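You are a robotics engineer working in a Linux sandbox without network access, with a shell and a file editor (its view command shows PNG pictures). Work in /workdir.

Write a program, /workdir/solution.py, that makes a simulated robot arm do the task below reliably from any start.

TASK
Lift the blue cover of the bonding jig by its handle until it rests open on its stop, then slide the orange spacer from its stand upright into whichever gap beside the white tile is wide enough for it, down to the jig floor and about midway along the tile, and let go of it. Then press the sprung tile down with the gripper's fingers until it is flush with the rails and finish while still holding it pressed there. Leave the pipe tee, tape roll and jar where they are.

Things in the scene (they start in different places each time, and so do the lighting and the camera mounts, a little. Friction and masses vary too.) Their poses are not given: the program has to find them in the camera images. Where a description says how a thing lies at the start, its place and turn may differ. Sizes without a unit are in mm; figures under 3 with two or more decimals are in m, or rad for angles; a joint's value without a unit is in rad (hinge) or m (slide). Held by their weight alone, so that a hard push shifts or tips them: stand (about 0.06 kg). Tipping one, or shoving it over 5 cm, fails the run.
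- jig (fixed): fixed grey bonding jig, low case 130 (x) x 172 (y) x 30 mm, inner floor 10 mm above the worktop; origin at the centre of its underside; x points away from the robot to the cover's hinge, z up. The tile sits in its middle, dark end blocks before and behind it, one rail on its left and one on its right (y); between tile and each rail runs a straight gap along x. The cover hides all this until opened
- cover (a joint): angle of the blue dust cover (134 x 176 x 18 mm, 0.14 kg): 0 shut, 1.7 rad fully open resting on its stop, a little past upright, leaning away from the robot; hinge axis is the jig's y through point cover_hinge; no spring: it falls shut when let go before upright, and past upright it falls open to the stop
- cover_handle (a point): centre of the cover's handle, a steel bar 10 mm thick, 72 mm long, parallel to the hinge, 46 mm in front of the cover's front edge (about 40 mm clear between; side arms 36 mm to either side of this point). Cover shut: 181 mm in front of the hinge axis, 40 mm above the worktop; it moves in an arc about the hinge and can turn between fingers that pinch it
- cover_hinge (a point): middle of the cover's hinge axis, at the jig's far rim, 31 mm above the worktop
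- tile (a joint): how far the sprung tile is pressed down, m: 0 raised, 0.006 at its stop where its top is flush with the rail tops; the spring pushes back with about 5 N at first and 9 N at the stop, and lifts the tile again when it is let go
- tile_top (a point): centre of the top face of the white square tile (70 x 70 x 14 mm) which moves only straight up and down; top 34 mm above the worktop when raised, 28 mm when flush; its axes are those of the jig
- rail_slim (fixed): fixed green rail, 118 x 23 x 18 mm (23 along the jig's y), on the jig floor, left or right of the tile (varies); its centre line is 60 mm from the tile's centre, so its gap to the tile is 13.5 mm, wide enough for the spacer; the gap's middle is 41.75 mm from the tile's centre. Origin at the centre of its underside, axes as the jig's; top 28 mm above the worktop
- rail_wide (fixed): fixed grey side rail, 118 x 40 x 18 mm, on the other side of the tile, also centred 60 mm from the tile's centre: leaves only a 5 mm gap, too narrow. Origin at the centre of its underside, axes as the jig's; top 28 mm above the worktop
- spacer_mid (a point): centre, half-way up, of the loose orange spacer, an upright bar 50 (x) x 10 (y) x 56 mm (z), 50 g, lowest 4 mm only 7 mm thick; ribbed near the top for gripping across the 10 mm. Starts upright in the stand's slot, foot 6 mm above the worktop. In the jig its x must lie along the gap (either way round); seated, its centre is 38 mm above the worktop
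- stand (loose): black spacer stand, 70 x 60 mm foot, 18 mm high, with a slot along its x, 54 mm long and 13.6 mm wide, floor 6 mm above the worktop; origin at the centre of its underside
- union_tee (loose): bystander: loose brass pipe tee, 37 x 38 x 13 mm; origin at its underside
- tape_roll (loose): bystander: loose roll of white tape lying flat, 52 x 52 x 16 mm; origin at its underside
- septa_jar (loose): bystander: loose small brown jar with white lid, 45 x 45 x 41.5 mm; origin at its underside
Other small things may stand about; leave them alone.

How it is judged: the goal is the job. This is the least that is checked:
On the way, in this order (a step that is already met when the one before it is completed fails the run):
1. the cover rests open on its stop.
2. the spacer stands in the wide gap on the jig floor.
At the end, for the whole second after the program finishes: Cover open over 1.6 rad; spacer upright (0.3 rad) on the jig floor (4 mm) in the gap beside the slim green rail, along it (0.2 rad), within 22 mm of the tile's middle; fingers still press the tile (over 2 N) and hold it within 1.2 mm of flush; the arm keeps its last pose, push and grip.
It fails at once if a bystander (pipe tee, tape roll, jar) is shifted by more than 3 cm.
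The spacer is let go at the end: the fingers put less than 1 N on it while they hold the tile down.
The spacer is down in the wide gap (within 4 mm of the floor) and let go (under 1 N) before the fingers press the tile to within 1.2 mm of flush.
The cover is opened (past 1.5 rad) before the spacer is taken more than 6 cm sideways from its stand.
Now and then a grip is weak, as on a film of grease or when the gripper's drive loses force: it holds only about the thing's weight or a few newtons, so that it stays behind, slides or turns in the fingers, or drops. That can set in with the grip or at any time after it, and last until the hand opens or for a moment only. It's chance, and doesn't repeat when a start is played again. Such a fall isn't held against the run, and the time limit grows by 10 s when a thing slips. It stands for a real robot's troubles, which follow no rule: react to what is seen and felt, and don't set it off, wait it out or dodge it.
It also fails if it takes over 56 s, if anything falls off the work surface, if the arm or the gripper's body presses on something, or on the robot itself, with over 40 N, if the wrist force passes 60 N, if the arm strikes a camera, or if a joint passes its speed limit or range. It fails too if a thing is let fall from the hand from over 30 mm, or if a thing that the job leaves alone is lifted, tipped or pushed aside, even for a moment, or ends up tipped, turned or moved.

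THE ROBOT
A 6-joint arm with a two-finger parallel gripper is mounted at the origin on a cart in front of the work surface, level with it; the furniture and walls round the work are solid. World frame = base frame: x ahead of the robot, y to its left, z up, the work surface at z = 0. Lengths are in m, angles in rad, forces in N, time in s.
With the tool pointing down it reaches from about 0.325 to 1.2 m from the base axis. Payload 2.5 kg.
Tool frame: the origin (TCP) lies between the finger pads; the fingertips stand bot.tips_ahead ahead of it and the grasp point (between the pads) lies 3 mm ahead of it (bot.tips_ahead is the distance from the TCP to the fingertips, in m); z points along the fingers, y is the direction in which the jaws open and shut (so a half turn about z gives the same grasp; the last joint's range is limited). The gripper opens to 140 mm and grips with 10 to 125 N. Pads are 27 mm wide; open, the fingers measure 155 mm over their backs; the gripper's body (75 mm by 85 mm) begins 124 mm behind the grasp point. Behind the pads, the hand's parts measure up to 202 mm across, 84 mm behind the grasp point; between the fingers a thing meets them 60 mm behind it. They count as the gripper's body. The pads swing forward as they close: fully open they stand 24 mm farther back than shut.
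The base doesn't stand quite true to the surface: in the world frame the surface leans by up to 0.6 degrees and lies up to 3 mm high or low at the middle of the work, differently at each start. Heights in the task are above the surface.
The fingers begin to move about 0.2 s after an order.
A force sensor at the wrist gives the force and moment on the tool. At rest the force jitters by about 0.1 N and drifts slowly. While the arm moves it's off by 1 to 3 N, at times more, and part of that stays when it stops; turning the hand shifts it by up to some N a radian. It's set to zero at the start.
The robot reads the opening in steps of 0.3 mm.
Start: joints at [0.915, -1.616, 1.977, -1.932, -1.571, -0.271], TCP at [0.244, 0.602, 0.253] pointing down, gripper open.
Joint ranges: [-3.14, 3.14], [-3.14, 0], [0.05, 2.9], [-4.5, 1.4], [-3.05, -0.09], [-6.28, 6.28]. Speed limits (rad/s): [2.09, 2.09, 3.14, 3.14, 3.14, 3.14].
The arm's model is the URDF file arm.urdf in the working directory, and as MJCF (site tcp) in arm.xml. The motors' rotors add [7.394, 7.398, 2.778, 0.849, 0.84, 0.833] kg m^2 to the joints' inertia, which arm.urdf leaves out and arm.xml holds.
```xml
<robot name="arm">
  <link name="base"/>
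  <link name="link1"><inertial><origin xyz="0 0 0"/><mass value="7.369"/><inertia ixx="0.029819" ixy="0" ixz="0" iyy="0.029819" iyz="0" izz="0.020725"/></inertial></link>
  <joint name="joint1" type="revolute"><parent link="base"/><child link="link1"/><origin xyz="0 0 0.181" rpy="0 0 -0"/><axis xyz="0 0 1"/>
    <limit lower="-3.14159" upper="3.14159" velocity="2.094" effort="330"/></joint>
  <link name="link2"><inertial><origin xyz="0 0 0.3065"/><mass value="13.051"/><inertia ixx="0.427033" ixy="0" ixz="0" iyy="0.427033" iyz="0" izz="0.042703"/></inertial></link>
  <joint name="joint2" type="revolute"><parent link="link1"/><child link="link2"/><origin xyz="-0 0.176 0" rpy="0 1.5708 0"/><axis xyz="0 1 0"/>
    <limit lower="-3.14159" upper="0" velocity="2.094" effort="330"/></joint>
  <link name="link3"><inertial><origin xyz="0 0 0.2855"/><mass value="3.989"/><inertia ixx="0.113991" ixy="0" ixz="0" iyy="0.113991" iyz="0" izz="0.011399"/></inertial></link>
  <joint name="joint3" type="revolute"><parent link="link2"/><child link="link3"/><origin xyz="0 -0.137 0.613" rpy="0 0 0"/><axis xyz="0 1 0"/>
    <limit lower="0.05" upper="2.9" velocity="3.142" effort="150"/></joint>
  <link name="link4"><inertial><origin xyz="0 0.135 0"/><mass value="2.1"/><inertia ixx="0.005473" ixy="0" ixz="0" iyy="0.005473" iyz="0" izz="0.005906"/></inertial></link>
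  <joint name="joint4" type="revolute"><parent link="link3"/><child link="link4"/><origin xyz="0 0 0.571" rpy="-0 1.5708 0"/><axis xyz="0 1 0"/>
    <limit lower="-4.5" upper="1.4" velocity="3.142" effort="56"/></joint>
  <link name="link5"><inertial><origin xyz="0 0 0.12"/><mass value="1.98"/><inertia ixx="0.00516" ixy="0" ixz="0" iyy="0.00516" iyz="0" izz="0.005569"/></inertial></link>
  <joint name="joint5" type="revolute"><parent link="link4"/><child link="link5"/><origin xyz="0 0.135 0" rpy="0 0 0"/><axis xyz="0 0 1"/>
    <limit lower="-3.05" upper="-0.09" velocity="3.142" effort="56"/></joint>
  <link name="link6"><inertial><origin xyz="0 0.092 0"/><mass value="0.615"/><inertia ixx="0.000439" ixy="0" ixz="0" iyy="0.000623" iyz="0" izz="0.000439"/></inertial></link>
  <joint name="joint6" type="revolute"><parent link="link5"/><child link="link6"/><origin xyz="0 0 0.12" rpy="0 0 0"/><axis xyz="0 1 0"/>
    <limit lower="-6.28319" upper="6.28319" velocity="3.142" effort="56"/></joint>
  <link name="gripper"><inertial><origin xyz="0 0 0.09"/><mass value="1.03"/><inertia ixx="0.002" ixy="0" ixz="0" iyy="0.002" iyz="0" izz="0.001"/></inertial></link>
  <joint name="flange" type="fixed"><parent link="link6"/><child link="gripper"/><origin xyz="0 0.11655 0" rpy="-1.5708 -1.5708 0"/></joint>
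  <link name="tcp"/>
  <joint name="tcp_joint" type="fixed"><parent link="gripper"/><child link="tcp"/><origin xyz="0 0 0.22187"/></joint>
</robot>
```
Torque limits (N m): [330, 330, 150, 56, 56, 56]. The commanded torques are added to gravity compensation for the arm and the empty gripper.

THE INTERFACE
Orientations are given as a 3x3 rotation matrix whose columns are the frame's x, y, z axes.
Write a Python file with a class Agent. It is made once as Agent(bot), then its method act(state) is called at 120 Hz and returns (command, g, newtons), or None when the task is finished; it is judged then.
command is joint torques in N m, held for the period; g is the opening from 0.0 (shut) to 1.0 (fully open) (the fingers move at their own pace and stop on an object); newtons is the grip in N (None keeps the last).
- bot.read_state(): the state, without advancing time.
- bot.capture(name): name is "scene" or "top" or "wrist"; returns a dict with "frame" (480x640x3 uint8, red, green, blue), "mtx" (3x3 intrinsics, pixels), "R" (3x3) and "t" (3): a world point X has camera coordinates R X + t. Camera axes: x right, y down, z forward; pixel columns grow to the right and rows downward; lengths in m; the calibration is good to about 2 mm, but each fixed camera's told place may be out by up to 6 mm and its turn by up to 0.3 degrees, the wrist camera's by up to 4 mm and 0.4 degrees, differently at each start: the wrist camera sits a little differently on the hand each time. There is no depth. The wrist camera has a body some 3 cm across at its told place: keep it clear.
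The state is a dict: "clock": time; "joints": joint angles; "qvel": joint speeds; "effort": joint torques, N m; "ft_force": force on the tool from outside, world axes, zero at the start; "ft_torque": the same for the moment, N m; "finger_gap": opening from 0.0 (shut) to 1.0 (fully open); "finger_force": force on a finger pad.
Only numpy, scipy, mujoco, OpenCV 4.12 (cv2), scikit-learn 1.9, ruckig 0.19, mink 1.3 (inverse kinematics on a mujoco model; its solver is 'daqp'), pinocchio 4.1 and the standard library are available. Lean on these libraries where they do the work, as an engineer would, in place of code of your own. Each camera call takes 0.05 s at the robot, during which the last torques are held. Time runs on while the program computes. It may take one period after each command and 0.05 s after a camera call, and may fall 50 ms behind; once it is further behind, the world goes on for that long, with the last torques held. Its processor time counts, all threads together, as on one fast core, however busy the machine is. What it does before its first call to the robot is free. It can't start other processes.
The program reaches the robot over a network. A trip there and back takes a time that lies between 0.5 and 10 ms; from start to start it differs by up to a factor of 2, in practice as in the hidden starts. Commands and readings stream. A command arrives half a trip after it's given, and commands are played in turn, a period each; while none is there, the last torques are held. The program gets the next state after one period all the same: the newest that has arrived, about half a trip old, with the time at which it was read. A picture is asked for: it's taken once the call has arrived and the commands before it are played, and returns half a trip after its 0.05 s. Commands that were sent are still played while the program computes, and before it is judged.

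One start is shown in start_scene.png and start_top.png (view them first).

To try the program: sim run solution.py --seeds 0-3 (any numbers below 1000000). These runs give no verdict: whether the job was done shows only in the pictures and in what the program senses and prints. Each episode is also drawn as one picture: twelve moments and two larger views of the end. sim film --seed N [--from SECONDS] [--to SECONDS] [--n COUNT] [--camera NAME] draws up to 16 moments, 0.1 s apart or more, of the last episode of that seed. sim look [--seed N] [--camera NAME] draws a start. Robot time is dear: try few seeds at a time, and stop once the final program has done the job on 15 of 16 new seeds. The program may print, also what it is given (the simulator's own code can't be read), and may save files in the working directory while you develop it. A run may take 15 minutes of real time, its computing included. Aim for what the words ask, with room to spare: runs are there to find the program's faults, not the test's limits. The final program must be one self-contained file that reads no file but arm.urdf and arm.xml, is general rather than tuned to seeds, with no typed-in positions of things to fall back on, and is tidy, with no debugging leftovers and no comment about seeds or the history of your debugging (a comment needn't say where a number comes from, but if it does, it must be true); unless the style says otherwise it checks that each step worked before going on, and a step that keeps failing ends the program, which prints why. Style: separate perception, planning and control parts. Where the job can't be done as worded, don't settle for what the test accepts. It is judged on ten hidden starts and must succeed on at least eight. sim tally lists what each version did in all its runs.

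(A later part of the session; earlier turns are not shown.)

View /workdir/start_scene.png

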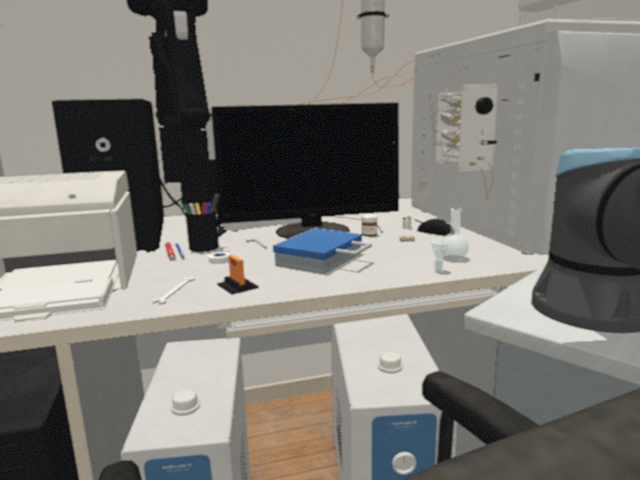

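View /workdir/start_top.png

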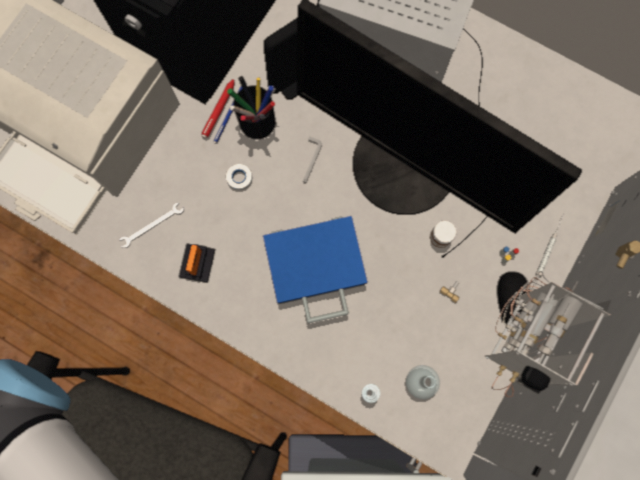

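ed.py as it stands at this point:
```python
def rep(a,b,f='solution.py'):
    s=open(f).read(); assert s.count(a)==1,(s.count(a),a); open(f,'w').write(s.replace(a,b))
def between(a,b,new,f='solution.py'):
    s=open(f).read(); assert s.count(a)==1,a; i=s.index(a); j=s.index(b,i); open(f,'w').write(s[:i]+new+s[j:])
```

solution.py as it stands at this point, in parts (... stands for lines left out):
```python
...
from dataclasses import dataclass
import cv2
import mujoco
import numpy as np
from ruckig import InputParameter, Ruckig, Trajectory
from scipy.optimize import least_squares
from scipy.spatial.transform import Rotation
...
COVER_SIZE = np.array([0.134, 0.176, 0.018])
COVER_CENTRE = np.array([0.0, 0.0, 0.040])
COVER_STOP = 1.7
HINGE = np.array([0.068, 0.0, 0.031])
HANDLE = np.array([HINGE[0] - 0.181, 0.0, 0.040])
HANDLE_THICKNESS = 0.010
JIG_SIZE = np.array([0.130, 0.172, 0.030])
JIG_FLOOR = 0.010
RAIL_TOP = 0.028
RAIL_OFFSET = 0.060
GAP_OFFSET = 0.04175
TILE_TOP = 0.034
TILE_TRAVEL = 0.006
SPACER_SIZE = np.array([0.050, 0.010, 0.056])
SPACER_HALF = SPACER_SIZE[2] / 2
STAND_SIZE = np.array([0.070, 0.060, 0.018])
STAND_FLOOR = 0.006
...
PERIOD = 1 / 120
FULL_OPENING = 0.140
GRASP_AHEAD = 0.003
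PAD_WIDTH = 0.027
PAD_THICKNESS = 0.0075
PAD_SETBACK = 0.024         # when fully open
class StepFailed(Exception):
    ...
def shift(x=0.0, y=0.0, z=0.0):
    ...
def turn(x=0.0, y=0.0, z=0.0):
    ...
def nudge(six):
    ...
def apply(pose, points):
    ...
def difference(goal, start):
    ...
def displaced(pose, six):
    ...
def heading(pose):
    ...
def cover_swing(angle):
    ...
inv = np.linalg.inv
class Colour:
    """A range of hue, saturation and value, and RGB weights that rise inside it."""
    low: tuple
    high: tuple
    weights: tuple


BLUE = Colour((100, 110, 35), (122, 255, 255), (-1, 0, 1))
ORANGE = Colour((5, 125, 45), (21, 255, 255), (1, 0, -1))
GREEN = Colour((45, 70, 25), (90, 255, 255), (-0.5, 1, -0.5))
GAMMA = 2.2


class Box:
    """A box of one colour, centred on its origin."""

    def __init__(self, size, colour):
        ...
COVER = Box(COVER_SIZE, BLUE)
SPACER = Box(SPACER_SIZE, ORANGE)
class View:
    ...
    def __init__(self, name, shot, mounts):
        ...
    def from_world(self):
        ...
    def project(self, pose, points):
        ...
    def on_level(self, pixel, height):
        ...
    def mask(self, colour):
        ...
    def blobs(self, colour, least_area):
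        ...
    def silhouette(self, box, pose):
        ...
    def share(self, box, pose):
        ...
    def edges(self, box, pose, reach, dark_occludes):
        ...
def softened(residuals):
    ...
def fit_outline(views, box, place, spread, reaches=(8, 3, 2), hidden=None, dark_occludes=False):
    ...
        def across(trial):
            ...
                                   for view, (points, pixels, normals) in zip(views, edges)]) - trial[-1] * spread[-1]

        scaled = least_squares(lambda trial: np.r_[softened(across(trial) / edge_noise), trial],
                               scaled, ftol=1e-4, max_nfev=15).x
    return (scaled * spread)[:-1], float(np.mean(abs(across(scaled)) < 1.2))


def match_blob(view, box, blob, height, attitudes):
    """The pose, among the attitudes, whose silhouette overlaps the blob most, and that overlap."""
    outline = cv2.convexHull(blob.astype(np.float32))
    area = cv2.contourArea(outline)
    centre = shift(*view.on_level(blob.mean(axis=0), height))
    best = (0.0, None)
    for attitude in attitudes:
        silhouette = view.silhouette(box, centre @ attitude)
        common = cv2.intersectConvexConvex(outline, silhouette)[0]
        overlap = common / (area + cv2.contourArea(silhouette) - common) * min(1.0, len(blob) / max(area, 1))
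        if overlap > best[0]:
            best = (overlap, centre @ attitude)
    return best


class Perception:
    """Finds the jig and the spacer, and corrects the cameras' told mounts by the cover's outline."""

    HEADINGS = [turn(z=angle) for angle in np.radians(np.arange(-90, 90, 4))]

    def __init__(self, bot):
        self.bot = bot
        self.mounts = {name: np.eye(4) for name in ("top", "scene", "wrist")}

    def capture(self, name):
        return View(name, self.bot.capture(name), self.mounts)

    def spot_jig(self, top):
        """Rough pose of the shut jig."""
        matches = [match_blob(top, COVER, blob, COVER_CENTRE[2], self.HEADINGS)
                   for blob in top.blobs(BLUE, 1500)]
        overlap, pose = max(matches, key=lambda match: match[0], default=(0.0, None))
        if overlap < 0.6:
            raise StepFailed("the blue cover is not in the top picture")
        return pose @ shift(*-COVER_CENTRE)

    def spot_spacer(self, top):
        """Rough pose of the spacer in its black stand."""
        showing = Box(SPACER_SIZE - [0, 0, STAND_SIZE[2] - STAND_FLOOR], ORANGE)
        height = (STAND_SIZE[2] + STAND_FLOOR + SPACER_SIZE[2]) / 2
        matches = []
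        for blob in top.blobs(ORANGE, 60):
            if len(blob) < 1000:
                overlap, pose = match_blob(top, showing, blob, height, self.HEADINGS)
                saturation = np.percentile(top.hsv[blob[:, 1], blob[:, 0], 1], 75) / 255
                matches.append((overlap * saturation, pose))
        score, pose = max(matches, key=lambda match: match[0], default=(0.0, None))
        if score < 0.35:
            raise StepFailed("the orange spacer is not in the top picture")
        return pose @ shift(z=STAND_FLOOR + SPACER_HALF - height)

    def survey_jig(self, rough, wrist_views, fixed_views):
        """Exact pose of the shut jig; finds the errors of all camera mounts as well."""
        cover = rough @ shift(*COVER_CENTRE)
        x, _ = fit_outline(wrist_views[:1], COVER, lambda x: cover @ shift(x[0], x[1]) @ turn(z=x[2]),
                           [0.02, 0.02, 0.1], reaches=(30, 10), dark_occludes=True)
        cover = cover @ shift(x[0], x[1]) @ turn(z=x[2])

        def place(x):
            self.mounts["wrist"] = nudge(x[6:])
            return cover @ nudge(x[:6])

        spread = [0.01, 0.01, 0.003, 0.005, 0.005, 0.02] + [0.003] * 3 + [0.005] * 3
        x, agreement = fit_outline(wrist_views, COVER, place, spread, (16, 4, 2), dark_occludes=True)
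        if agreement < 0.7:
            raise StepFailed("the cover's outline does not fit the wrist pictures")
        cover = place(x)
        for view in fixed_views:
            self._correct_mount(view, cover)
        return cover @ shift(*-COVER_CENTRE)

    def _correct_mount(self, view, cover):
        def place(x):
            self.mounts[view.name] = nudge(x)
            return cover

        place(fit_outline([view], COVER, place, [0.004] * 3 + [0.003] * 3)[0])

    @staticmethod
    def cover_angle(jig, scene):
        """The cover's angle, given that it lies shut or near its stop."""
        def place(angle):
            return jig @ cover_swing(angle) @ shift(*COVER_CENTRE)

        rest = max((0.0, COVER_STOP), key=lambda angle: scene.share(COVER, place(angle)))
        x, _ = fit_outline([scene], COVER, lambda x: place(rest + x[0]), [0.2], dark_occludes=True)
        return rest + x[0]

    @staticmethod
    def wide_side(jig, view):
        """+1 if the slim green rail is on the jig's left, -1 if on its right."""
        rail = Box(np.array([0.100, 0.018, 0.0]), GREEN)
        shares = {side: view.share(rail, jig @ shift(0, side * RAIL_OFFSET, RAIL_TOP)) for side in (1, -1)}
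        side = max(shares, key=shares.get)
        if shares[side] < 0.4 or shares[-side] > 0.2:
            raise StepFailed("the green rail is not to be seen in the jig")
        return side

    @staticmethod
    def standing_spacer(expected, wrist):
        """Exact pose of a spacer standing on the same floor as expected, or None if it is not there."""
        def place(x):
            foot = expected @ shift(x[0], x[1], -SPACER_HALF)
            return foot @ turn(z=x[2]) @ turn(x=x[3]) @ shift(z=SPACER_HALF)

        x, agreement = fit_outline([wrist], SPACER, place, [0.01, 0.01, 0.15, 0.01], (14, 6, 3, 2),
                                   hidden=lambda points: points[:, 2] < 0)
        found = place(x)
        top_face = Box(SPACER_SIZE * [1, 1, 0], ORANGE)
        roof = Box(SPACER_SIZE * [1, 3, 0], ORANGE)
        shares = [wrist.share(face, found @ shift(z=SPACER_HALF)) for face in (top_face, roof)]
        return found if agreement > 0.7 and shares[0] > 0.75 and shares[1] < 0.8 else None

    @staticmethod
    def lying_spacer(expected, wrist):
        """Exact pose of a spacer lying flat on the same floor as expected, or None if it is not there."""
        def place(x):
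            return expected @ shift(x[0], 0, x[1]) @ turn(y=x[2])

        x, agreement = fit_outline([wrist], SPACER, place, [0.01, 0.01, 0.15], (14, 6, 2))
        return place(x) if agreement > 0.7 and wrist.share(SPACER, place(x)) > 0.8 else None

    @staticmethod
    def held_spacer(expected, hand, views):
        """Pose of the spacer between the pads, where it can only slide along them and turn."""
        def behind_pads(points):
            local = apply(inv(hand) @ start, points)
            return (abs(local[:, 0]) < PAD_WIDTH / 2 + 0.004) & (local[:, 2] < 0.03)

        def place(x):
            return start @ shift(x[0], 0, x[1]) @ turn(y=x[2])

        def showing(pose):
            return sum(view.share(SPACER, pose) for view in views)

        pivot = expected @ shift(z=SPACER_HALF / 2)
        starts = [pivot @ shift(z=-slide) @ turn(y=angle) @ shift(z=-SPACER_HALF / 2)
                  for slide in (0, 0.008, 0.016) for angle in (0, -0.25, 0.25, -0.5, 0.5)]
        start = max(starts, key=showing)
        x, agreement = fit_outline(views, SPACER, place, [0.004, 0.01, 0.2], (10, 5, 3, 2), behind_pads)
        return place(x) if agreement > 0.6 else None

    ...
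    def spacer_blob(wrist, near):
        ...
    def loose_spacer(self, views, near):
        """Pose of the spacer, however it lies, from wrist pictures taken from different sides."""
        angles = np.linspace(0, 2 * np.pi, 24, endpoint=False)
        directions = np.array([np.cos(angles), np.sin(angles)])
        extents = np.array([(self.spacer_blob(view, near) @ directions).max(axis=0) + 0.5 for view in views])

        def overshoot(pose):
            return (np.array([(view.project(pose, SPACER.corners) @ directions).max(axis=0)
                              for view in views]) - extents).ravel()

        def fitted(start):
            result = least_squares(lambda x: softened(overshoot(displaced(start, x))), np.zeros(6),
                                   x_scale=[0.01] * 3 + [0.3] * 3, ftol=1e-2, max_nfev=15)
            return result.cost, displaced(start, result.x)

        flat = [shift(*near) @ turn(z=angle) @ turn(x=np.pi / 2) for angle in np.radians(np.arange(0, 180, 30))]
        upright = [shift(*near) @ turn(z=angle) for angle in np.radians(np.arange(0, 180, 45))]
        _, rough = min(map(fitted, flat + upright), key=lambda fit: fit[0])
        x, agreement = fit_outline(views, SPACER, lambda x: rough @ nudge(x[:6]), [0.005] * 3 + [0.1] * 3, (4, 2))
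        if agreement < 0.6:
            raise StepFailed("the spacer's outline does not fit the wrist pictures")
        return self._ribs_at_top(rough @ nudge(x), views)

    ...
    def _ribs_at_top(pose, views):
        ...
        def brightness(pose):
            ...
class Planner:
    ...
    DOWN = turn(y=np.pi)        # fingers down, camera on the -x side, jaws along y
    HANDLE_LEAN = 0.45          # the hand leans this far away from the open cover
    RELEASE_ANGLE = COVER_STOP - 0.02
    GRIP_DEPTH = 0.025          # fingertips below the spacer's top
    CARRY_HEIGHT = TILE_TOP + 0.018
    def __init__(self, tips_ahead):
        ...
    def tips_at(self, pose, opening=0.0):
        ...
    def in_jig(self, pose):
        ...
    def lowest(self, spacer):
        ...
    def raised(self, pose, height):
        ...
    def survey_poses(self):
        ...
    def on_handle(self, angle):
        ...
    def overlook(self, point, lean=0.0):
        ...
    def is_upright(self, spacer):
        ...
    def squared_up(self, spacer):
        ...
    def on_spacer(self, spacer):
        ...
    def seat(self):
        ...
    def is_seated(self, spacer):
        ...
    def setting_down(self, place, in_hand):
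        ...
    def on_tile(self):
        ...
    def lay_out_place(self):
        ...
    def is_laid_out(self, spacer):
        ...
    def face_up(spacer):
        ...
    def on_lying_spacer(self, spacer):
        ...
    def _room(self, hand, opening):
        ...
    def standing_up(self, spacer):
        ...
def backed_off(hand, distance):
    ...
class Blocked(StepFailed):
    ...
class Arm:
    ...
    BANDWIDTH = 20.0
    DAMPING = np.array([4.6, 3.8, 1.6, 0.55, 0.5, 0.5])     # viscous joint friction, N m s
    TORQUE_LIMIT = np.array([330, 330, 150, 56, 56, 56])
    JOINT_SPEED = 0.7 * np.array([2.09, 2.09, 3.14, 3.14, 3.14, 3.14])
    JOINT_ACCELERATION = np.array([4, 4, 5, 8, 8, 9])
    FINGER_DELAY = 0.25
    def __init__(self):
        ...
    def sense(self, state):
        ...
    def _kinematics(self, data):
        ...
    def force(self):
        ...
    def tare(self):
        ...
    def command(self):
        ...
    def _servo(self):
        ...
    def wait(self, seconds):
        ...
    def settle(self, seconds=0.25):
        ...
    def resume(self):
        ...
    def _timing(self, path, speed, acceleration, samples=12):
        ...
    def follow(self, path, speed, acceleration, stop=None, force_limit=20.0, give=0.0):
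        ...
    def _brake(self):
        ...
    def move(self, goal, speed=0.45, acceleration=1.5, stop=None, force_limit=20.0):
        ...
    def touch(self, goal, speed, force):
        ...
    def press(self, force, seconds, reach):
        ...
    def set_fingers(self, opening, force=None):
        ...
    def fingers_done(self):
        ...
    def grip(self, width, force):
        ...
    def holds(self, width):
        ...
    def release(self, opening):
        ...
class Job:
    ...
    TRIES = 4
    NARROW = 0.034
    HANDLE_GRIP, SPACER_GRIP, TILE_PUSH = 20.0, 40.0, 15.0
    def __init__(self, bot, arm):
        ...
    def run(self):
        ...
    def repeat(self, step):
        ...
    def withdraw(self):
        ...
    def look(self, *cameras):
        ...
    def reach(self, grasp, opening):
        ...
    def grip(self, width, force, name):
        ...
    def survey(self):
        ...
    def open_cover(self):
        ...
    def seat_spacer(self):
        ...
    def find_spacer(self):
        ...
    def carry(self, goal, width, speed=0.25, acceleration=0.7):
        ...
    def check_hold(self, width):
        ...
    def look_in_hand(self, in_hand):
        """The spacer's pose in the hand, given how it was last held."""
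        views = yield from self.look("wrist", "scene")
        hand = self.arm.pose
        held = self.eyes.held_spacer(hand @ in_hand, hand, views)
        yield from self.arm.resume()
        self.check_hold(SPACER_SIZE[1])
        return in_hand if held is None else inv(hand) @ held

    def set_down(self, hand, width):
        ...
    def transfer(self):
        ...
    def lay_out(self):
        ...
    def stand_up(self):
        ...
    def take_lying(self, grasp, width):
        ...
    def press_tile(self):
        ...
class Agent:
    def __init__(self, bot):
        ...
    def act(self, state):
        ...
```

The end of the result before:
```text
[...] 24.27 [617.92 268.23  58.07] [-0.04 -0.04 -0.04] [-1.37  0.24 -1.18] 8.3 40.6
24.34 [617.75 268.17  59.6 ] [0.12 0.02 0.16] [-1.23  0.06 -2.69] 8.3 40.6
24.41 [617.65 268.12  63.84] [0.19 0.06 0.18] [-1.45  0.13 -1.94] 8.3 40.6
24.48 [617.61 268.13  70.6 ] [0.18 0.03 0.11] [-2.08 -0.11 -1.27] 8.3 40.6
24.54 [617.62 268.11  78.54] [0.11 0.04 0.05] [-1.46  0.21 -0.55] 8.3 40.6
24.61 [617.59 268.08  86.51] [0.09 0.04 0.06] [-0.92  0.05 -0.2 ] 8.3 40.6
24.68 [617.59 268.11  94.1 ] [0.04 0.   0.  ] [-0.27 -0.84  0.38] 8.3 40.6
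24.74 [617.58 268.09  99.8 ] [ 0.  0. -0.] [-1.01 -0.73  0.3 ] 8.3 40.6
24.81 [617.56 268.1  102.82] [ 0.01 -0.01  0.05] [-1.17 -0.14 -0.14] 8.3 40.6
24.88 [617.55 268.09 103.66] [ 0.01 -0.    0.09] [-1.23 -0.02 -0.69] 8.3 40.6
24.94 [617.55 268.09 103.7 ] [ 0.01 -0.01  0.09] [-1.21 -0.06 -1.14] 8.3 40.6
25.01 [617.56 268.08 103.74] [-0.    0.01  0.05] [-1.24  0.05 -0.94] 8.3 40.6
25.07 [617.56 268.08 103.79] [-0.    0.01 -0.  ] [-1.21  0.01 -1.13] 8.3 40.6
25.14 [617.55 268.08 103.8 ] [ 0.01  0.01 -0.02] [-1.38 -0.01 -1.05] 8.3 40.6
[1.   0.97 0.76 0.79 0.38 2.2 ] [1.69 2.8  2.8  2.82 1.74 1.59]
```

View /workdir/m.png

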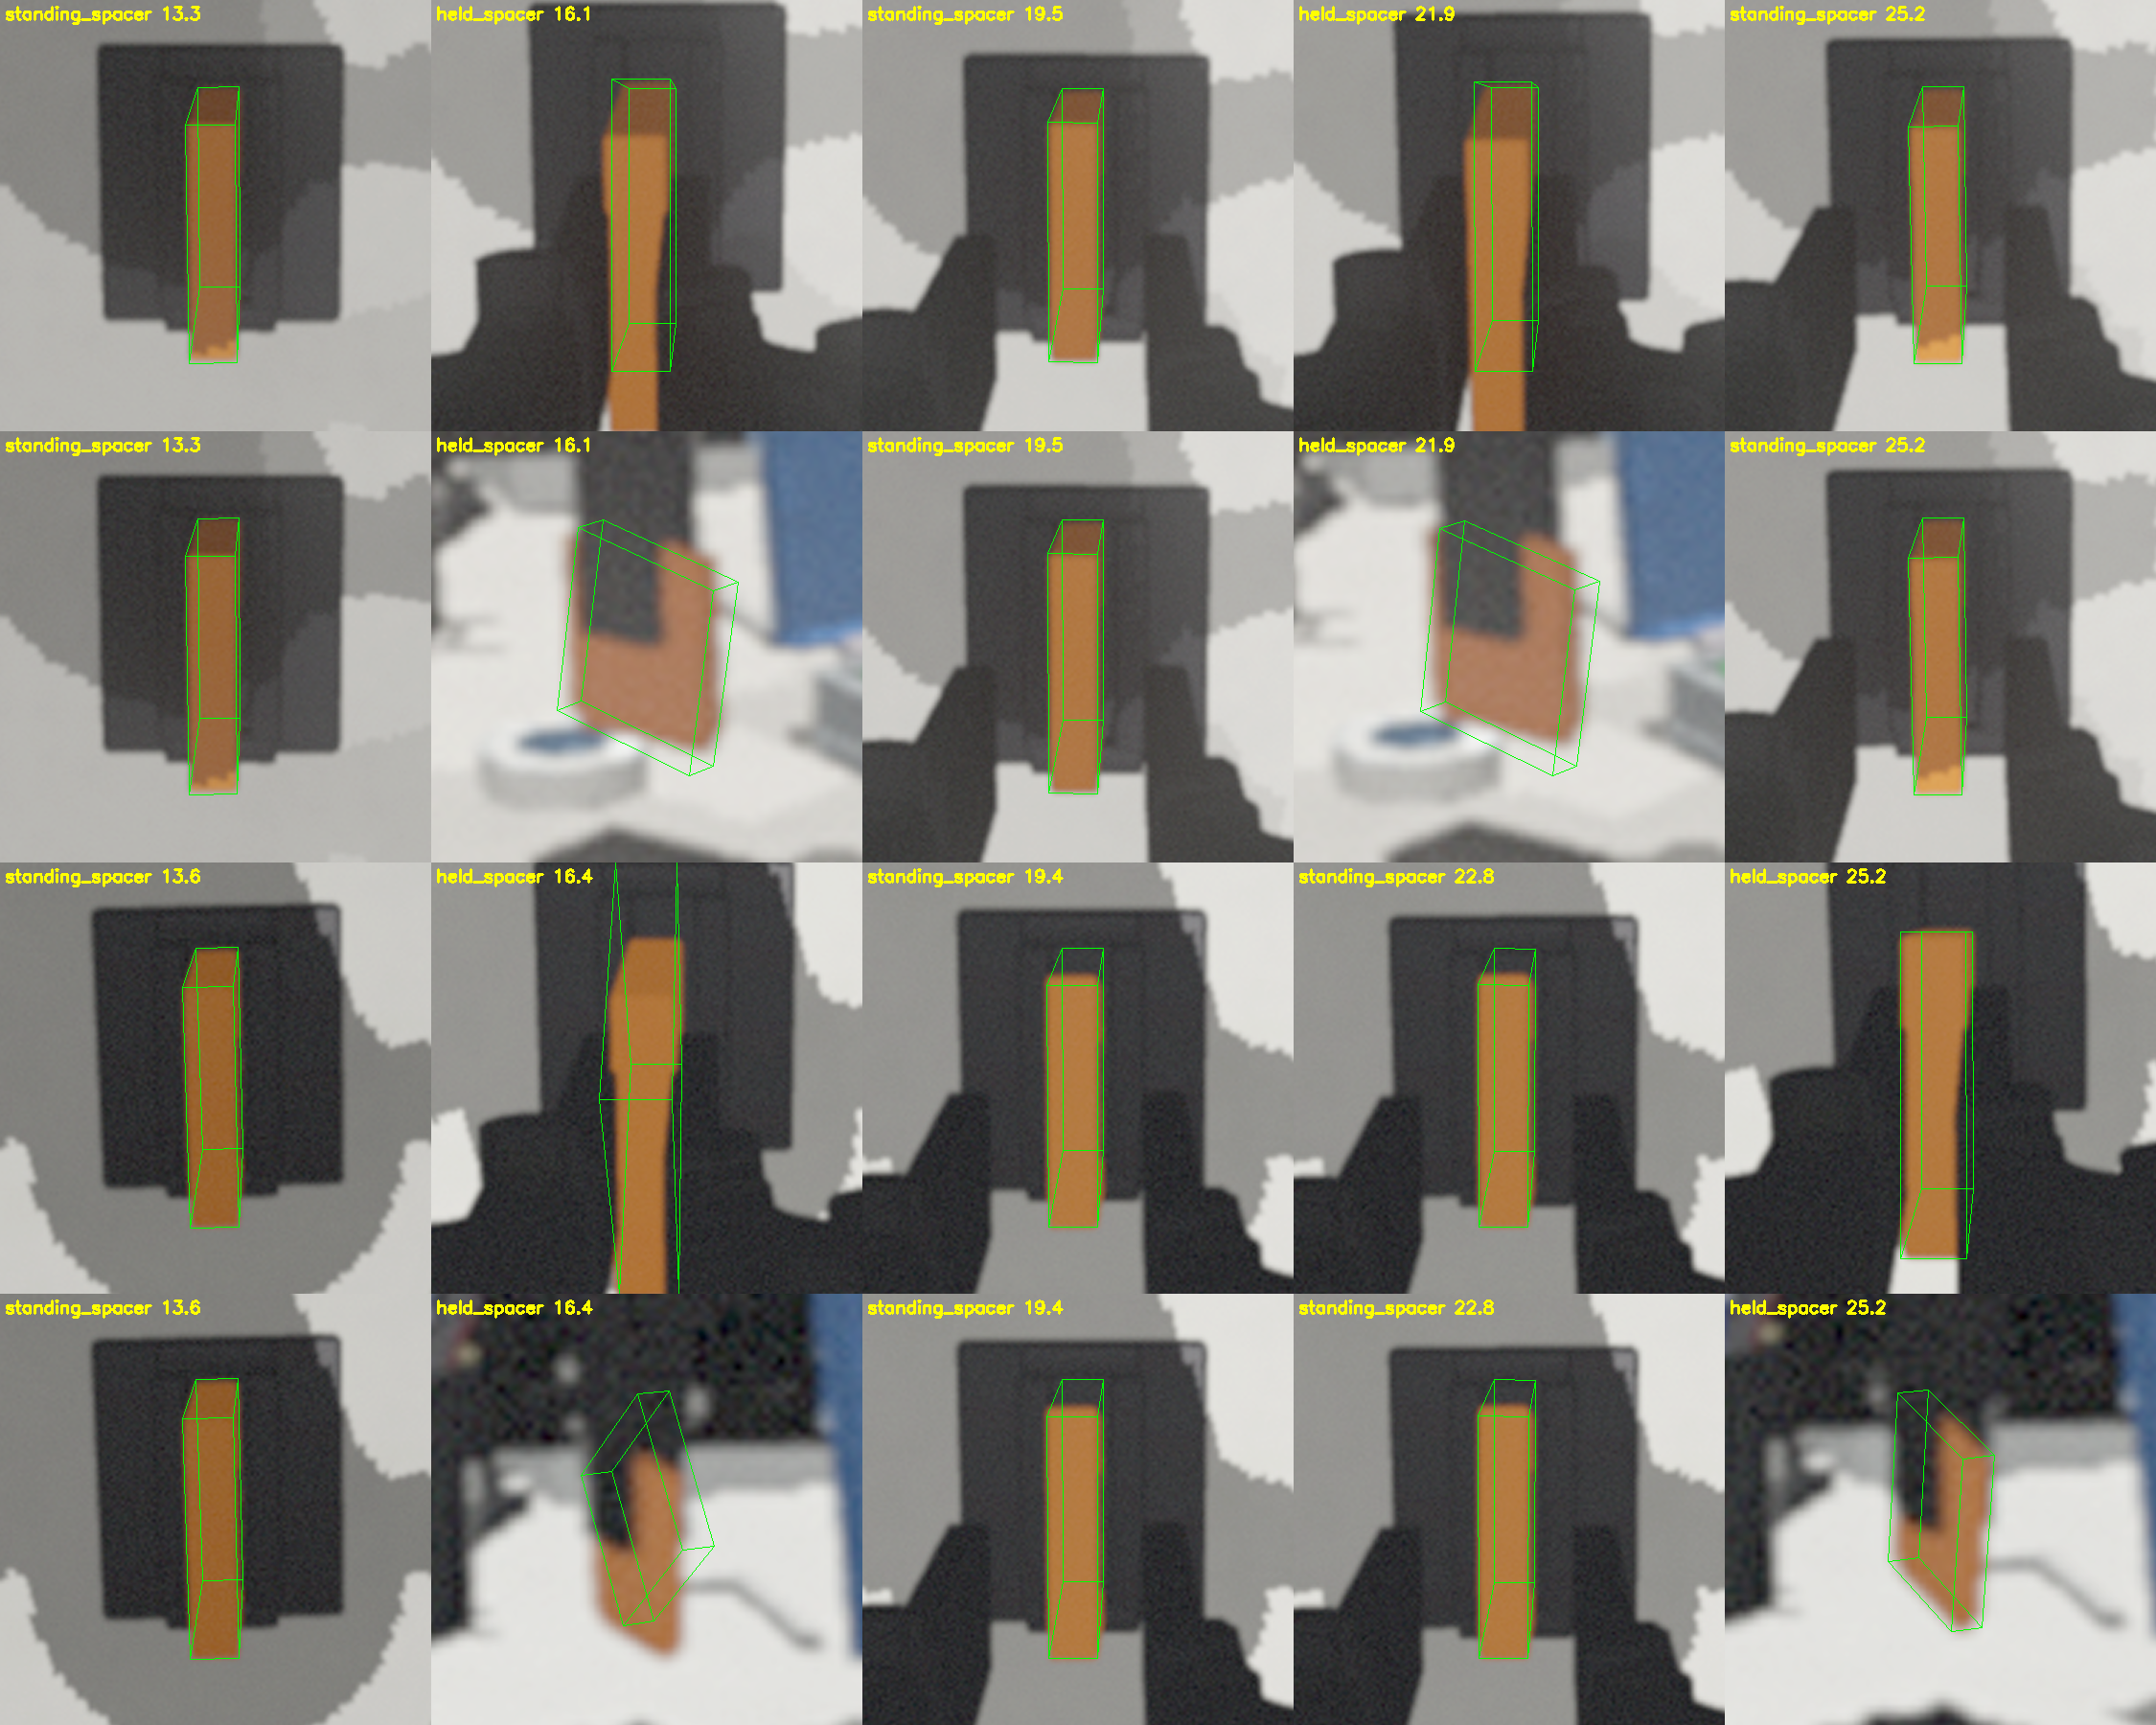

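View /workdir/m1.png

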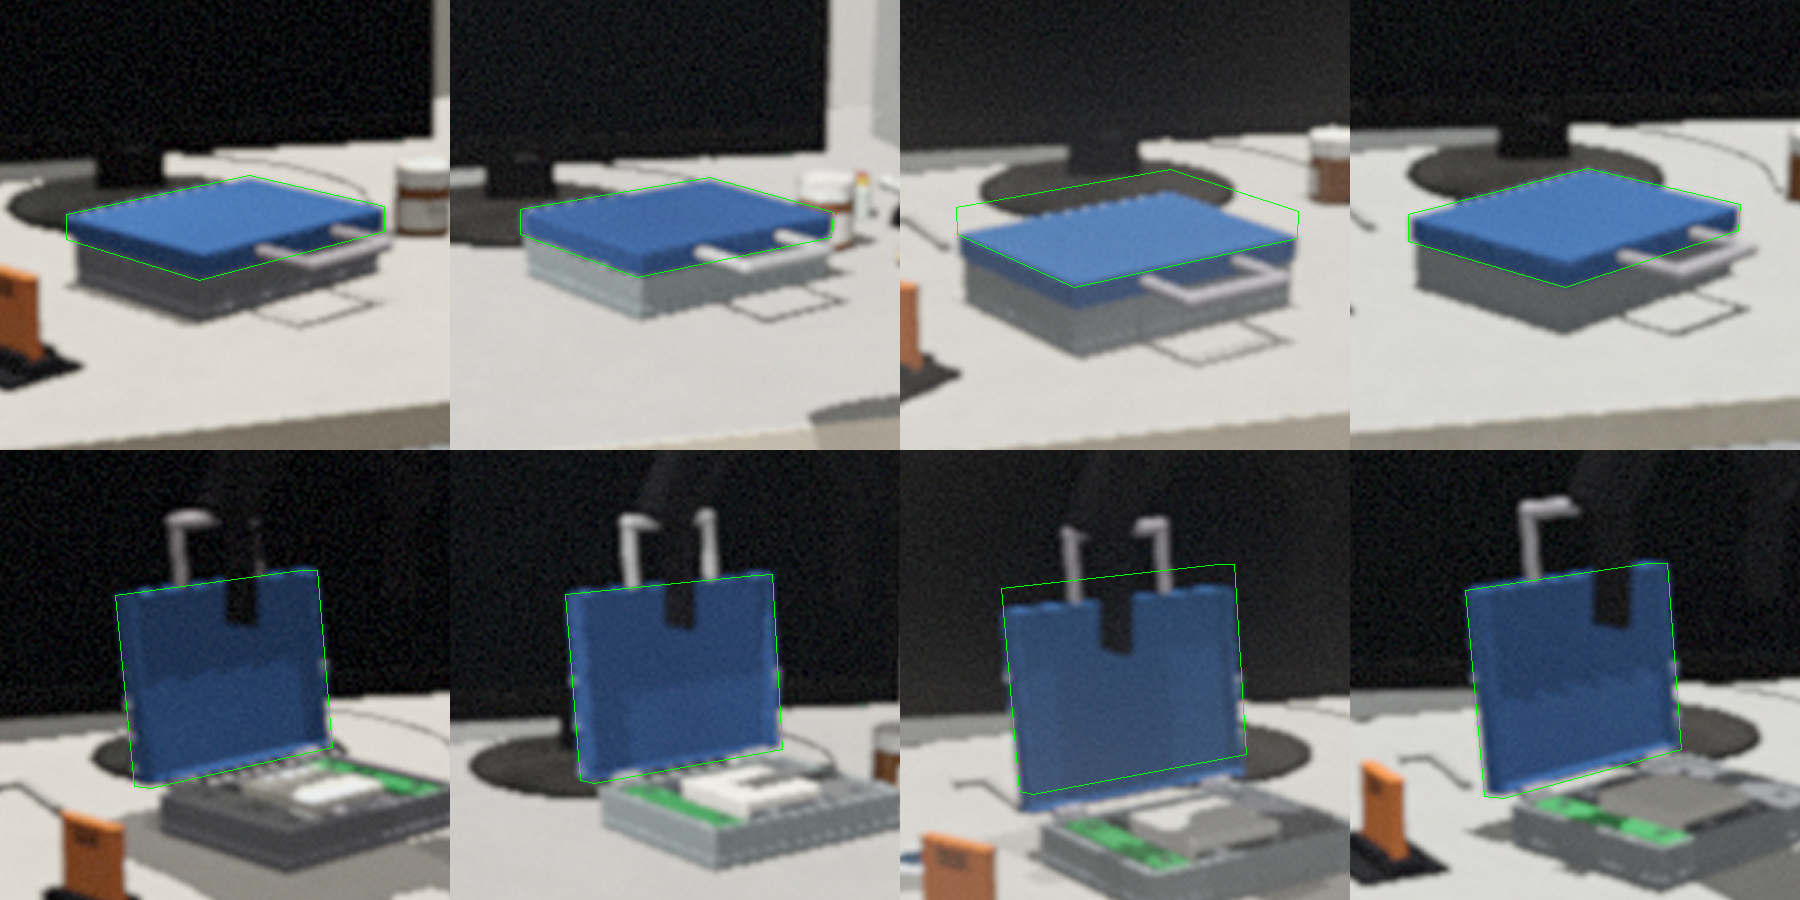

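```bash
cd /workdir; cat > an.py <<'E'
import pickle,sys;from solution import *
def stat(v,box,pose):
    ins=np.zeros((480,640),'u1'); cv2.fillConvexPoly(ins,np.round(v.silhouette(box,pose)).astype('i4'),1); ins=cv2.erode(ins,np.ones((3,3)))
    h=v.hsv[ins>0]; return ' '.join(str(np.percentile(h[:,k],[8,50,95]).astype(int)) for k in range(3)) if len(h) else ''
for n in range(3,8):
    L,P,res,m=pickle.load(open(f'd/r{n}.pkl','rb')); jig=res[0][2]; sp=[r for r in res if r[0]=='standing_spacer'][:1]
    if n==6: m['scene']=np.eye(4)
    print(n)
    for i in (0,1,3,4):
        v=View(P[i][0],P[i][1],m)
        print(' ',v.name.ljust(5),'cover',stat(v,COVER,jig@shift(*COVER_CENTRE)),'| desk',stat(v,SPACER,jig@shift(-.12,.1,-.03)),'| sp',stat(v,Box(np.array([.048,.009,.04]),ORANGE),sp[0][2]@shift(z=.007)) if sp else '')
    v=View('wrist',P[5][1],m); print('  rail',[stat(v,Box(np.array([.1,.018,0]),GREEN),jig@shift(0,s*.06,.028)) for s in(1,-1)])
E
python an.py
```

```text
3
  top   cover [107 108 108] [165 168 170] [134 141 145] | desk [17 18 19] [34 35 36] [179 182 185] | sp [11 12 12] [197 204 210] [103 208 227]
  scene cover [106 106 108] [110 138 148] [119 179 186] | desk [19 21 24] [16 17 42] [180 219 221] | sp [11 12 14] [ 91 161 177] [164 186 244]
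  wrist cover [106 107 109] [130 156 163] [106 165 172] | desk [16 18 21] [22 26 28] [127 129 194] | sp [10 11 17] [ 48 156 184] [ 97 134 221]
  wrist cover [106 107 109] [125 158 164] [ 99 159 163] | desk [16 19 22] [24 26 29] [116 117 119] | sp 
  rail ['[62 65 66] [ 96 120 142] [104 110 166]', '[  0  30 100] [0 2 7] [ 99 142 145]']
4
  top   cover [108 108 109] [172 175 177] [162 167 171] | desk [15 17 19] [27 28 32] [201 201 202] | sp 
  scene cover [107 107 113] [ 90 149 166] [ 81 183 191] | desk [18 19 22] [13 14 46] [121 221 223] | sp 
  wrist cover [106 106 108] [161 167 176] [113 179 198] | desk [19 21 25] [17 21 23] [144 147 213] | sp 
  wrist cover [106 106 108] [161 166 176] [129 180 200] | desk [18 21 24] [18 21 23] [144 146 212] | sp 
  rail ['[15 30 90] [ 4  7 11] [ 92 107 115]', '[68 69 69] [114 146 164] [114 189 201]']
5
  top   cover [108 109 109] [169 172 175] [128 132 136] | desk [15 16 17] [25 25 27] [191 192 193] | sp [12 13 14] [190 198 211] [116 230 238]
  scene cover [107 108 111] [ 86 149 157] [112 163 170] | desk [17 20 25] [6 7 9] [209 211 213] | sp [12 13 14] [153 162 168] [169 228 236]
  wrist cover [107 107 109] [167 171 178] [ 83 149 156] | desk [19 23 26] [10 10 11] [178 181 183] | sp 
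  wrist cover [107 107 108] [165 169 174] [150 153 157] | desk [19 21 26] [ 9  9 11] [187 189 190] | sp 
  rail ['[68 68 81] [115 149 159] [127 149 157]', '[  0  90 120] [ 0  4 20] [ 64 115 119]']
6
  top   cover [107 107 108] [172 174 176] [171 175 179] | desk [16 18 18] [21 21 22] [204 205 207] | sp [14 16 16] [185 190 205] [ 90 193 207]
  scene cover [106 107 111] [ 63 128 134] [110 183 187] | desk [18 20 40] [ 6 14 36] [161 181 217] | sp [10 10 12] [105 135 145] [123 154 186]
  wrist cover [106 106 108] [156 169 182] [ 97 151 172] | desk [20 21 26] [ 8  8 10] [184 186 189] | sp [10 11 17] [118 156 193] [ 58  78 187]
  wrist cover [106 106 108] [155 167 181] [ 96 153 175] | desk [20 21 26] [ 8  8 10] [182 184 186] | sp 
  rail ['[67 68 75] [107 144 151] [116 148 169]', '[105 114 125] [10 13 19] [ 77  81 124]']
7
  top   cover [108 109 109] [172 175 177] [150 157 164] | desk [12 13 14] [17 18 20] [179 182 184] | sp [10 11 12] [191 196 209] [ 93 221 239]
  scene cover [107 107 110] [117 148 158] [101 182 187] | desk [19 23 40] [ 5  8 34] [146 185 218] | sp [ 9 12 13] [ 90 173 183] [120 149 239]
  wrist cover [106 107 108] [159 164 174] [ 92  96 190] | desk [21 26 30] [ 8  9 10] [202 204 206] | sp [ 10 105 159] [12 33 80] [16 21 27]
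  wrist cover [106 107 108] [159 164 174] [ 92  99 193] | desk [23 26 30] [ 8  9 10] [202 203 205] | sp 
  rail ['[67 69 76] [114 147 167] [ 97 190 202]', '[105 120 135] [ 3  6 13] [ 79 165 179]']
```

```bash
cd /workdir; cat > e3.py <<'E'
from ed import *
rep("(100, 110, 35)","(98, 65, 35)"); rep("(5, 125, 45), (21,","(4, 90, 45), (23,"); rep("(45, 70, 25)","(45, 55, 25)")
rep("lambda x: place(rest + x[0]), [0.2], dark_occludes=True)","lambda x: place(rest + x[0]), [0.2])")
between("    @staticmethod\n    def held_spacer","    @staticmethod\n    def spacer_blob",'''    @staticmethod
    def held_spacer(expected, views):
        """Pose of the spacer between the pads, where it can only slide along them and turn."""
        vicinity = Box(SPACER_SIZE + [0.03, 0, 0.03], ORANGE)
        extents = []
        for view in views:
            region = view.silhouette(vicinity, expected)
            blobs = [blob for blob in view.blobs(ORANGE, 25)
                     if cv2.pointPolygonTest(region, tuple(blob.mean(axis=0)), False) >= 0]
            if not blobs:
                return None
            extents.append(extent(np.vstack(blobs)))

        def place(x):
            return expected @ shift(x[0], 0, x[1]) @ turn(y=x[2])

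        def misfit(x):
            return np.r_[softened(overshoot(views, SPACER, place(x), extents)), x / [0.004, 0.006, 0.1]]

        fits = [least_squares(misfit, [0, 0, angle], x_scale=[0.01, 0.01, 0.3], ftol=1e-2, max_nfev=15)
                for angle in (0.0, -0.5, 0.5)]
        return place(min(fits, key=lambda fit: fit.cost).x)

''')
between("        angles = np.linspace(0, 2 * np.pi, 24","        def fitted(start)",'''        extents = [extent(self.spacer_blob(view, near)) for view in views]

''')
rep("softened(overshoot(displaced(start, x))), np.zeros(6),\n                                   x_scale","softened(overshoot(views, SPACER, displaced(start, x), extents)),\n                                   np.zeros(6), x_scale")
rep('''def match_blob(''','''COMPASS = np.array([f(np.radians(np.arange(0, 360, 15))) for f in (np.cos, np.sin)])


def extent(pixels):
    """How far the pixels reach in each compass direction."""
    return (pixels @ COMPASS).max(axis=0)


def overshoot(views, box, pose, extents):
    """How far the box's silhouettes reach beyond the extents seen, in pixels."""
    return np.concatenate([extent(view.project(pose, box.corners)) - seen for view, seen in zip(views, extents)])


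def match_blob(''')
rep("held_spacer(hand @ in_hand, hand, views)","held_spacer(hand @ in_hand, views)")
between("                saturation = np.percentile","        score, pose = max",'''                around = top.project(pose @ shift(z=-0.025), np.array([[0, 0.022, 0], [0, -0.022, 0]]))
                on_stand = all(cv2.getRectSubPix(top.rgb, (3, 3), tuple(pixel)).mean() < 90 for pixel in around)
                saturation = np.percentile(top.hsv[blob[:, 1], blob[:, 0], 1], 75) / 255
                matches.append((overlap * saturation * (1.0 if on_stand else 0.5), pose))
''')
E
python e3.py; cat > an.py <<'E'
import pickle,sys;from solution import *
np.set_printoptions(precision=1,suppress=True,linewidth=190)
for n in map(int,sys.argv[1:]):
    L,P,res,m=pickle.load(open(f'd/r{n}.pkl','rb'))
    class B: tips_ahead=.022
    E=Perception(B); V=[View(p[0],p[1],E.mounts) for p in P]
    jig=E.survey_jig(E.spot_jig(V[0]),V[2:5],V[:2]); print(n,difference(jig,np.eye(4))*1e3,difference(jig,res[0][2])*1e3,difference(E.mounts['scene'],np.eye(4))*1e3, E.cover_angle(jig,V[6]), E.cover_angle(jig,V[1]),E.wide_side(jig,V[5]))
    sp=E.spot_spacer(V[0]); print('  ',difference(sp,np.eye(4))*1e3)
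    for name,k,r in res:
        if name=='held_spacer':
            e=P[k-1][2]@shift(z=.025)@Planner.DOWN
            out=[]
            for pert in (np.eye(4),shift(z=.012),shift(z=.015)@turn(y=.4)@shift(z=-.015)):
                h=E.held_spacer(e@pert,V[k-2:k]); out.append(difference(inv(e)@h,np.eye(4))[[0,2,4]]*1e3)
            print('   held',*out)
E
python an.py 3 4 5 6 7
for s in $(seq 10 39); do sim look --seed $s --camera top >/dev/null; done; ls pics | grep look | wc -l
```

```text
3 [592.5 103.5  -0.4  -1.    8.8 228.4] [-0.  -0.1  0.2 -0.1 -0.7  1.3] [-0.5  3.7  2.6  0.  -1.1  1.1] 1.7072135318196315 -0.0006716391044579473 1
   [ 559.6  290.    34.     0.     0.  -733. ]
   held [  2.3  -2.8 -73. ] [  2.1  -2.2 -76.4] [  2.4  -3.3 -65. ]
   held [  3.1  -3.2 -76.9] [  3.   -2.9 -79.3] [  3.1  -3.2 -73.6]
4 [554.5  30.2  -1.    7.5  -1.3 -75.1] [ 0.   0.  -0.1  0.5  0.1  0.5] [-2.5 -1.6  2.9 -0.  -3.3  2. ] 1.7064434556596393 -0.0003860840152996889 -1
   [524.2 257.3  34.    0.    0.  -34.9]
5 [ 549.6  -32.2   -1.4    4.9    0.3 -160.3] [ 0.   0.  -0.1  0.5 -0.   1.6] [-0.   2.8  0.9 -4.  -1.8  6.1] 1.6999109155911072 -0.0012335412182206214 1
   [542.8 355.4  34.    0.    0.  384. ]
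   held [ -0.2   0.5 -50. ] [ -0.3   0.9 -51.3] [ -0.2   0.6 -47.7]
   held [ -0.2   1.4 -72.5] [ -0.4   1.9 -76.3] [ -0.2   1.3 -69.4]
6 [ 539.8  118.8    2.8   -3.5    5.7 -159.7] [-0.   0.  -0.1  0.4 -0.   1.4] [-1.2 -0.1  2.8  1.2 -0.4 -0.3] 1.700838199379827 -0.00028988615261514 1
   [542.5 315.2  34.    0.    0.  174.5]
   held [ -1.1   0.4 -54.8] [ -1.5   1.6 -64.3] [ -1.2   0.7 -53.6]
   held [ -0.4   0.2 -57.2] [ -0.6   1.1 -60. ] [ -0.4   0.3 -54.1]
   held [ -0.7   0.6 -57.5] [ -1.    1.8 -64.3] [ -0.7   0.7 -53.3]
   held [ -0.9  -2.7 -62.7] [ -1.1  -1.9 -64.4] [ -0.7  -2.7 -53.4]
7 [536.7  96.5  -2.2   2.1  -7.7  61.7] [ 0.   0.  -0.   0.1 -0.7 -0.2] [-1.5  1.8  3.2  3.4 -1.8  0.3] 1.7057856246489185 -0.0012942784294975665 1
   [ 617.8  267.5   34.     0.     0.  -244.3]
   held [ -0.9   1.  -49.9] [ -1.2   1.9 -55.7] [ -0.9   1.  -46.4]
   held [   3.     1.3 -184.9] [   2.8    1.8 -185.7] [   2.9    1.5 -181.8]
   held [ -0.9   0.5 -49.9] [ -1.2   1.3 -54.2] [ -0.9   0.5 -44.9]
   held [ -0.1   0.5 -53.1] [ -0.7   2.  -65.9] [ -0.3   0.9 -54.1]
37
```

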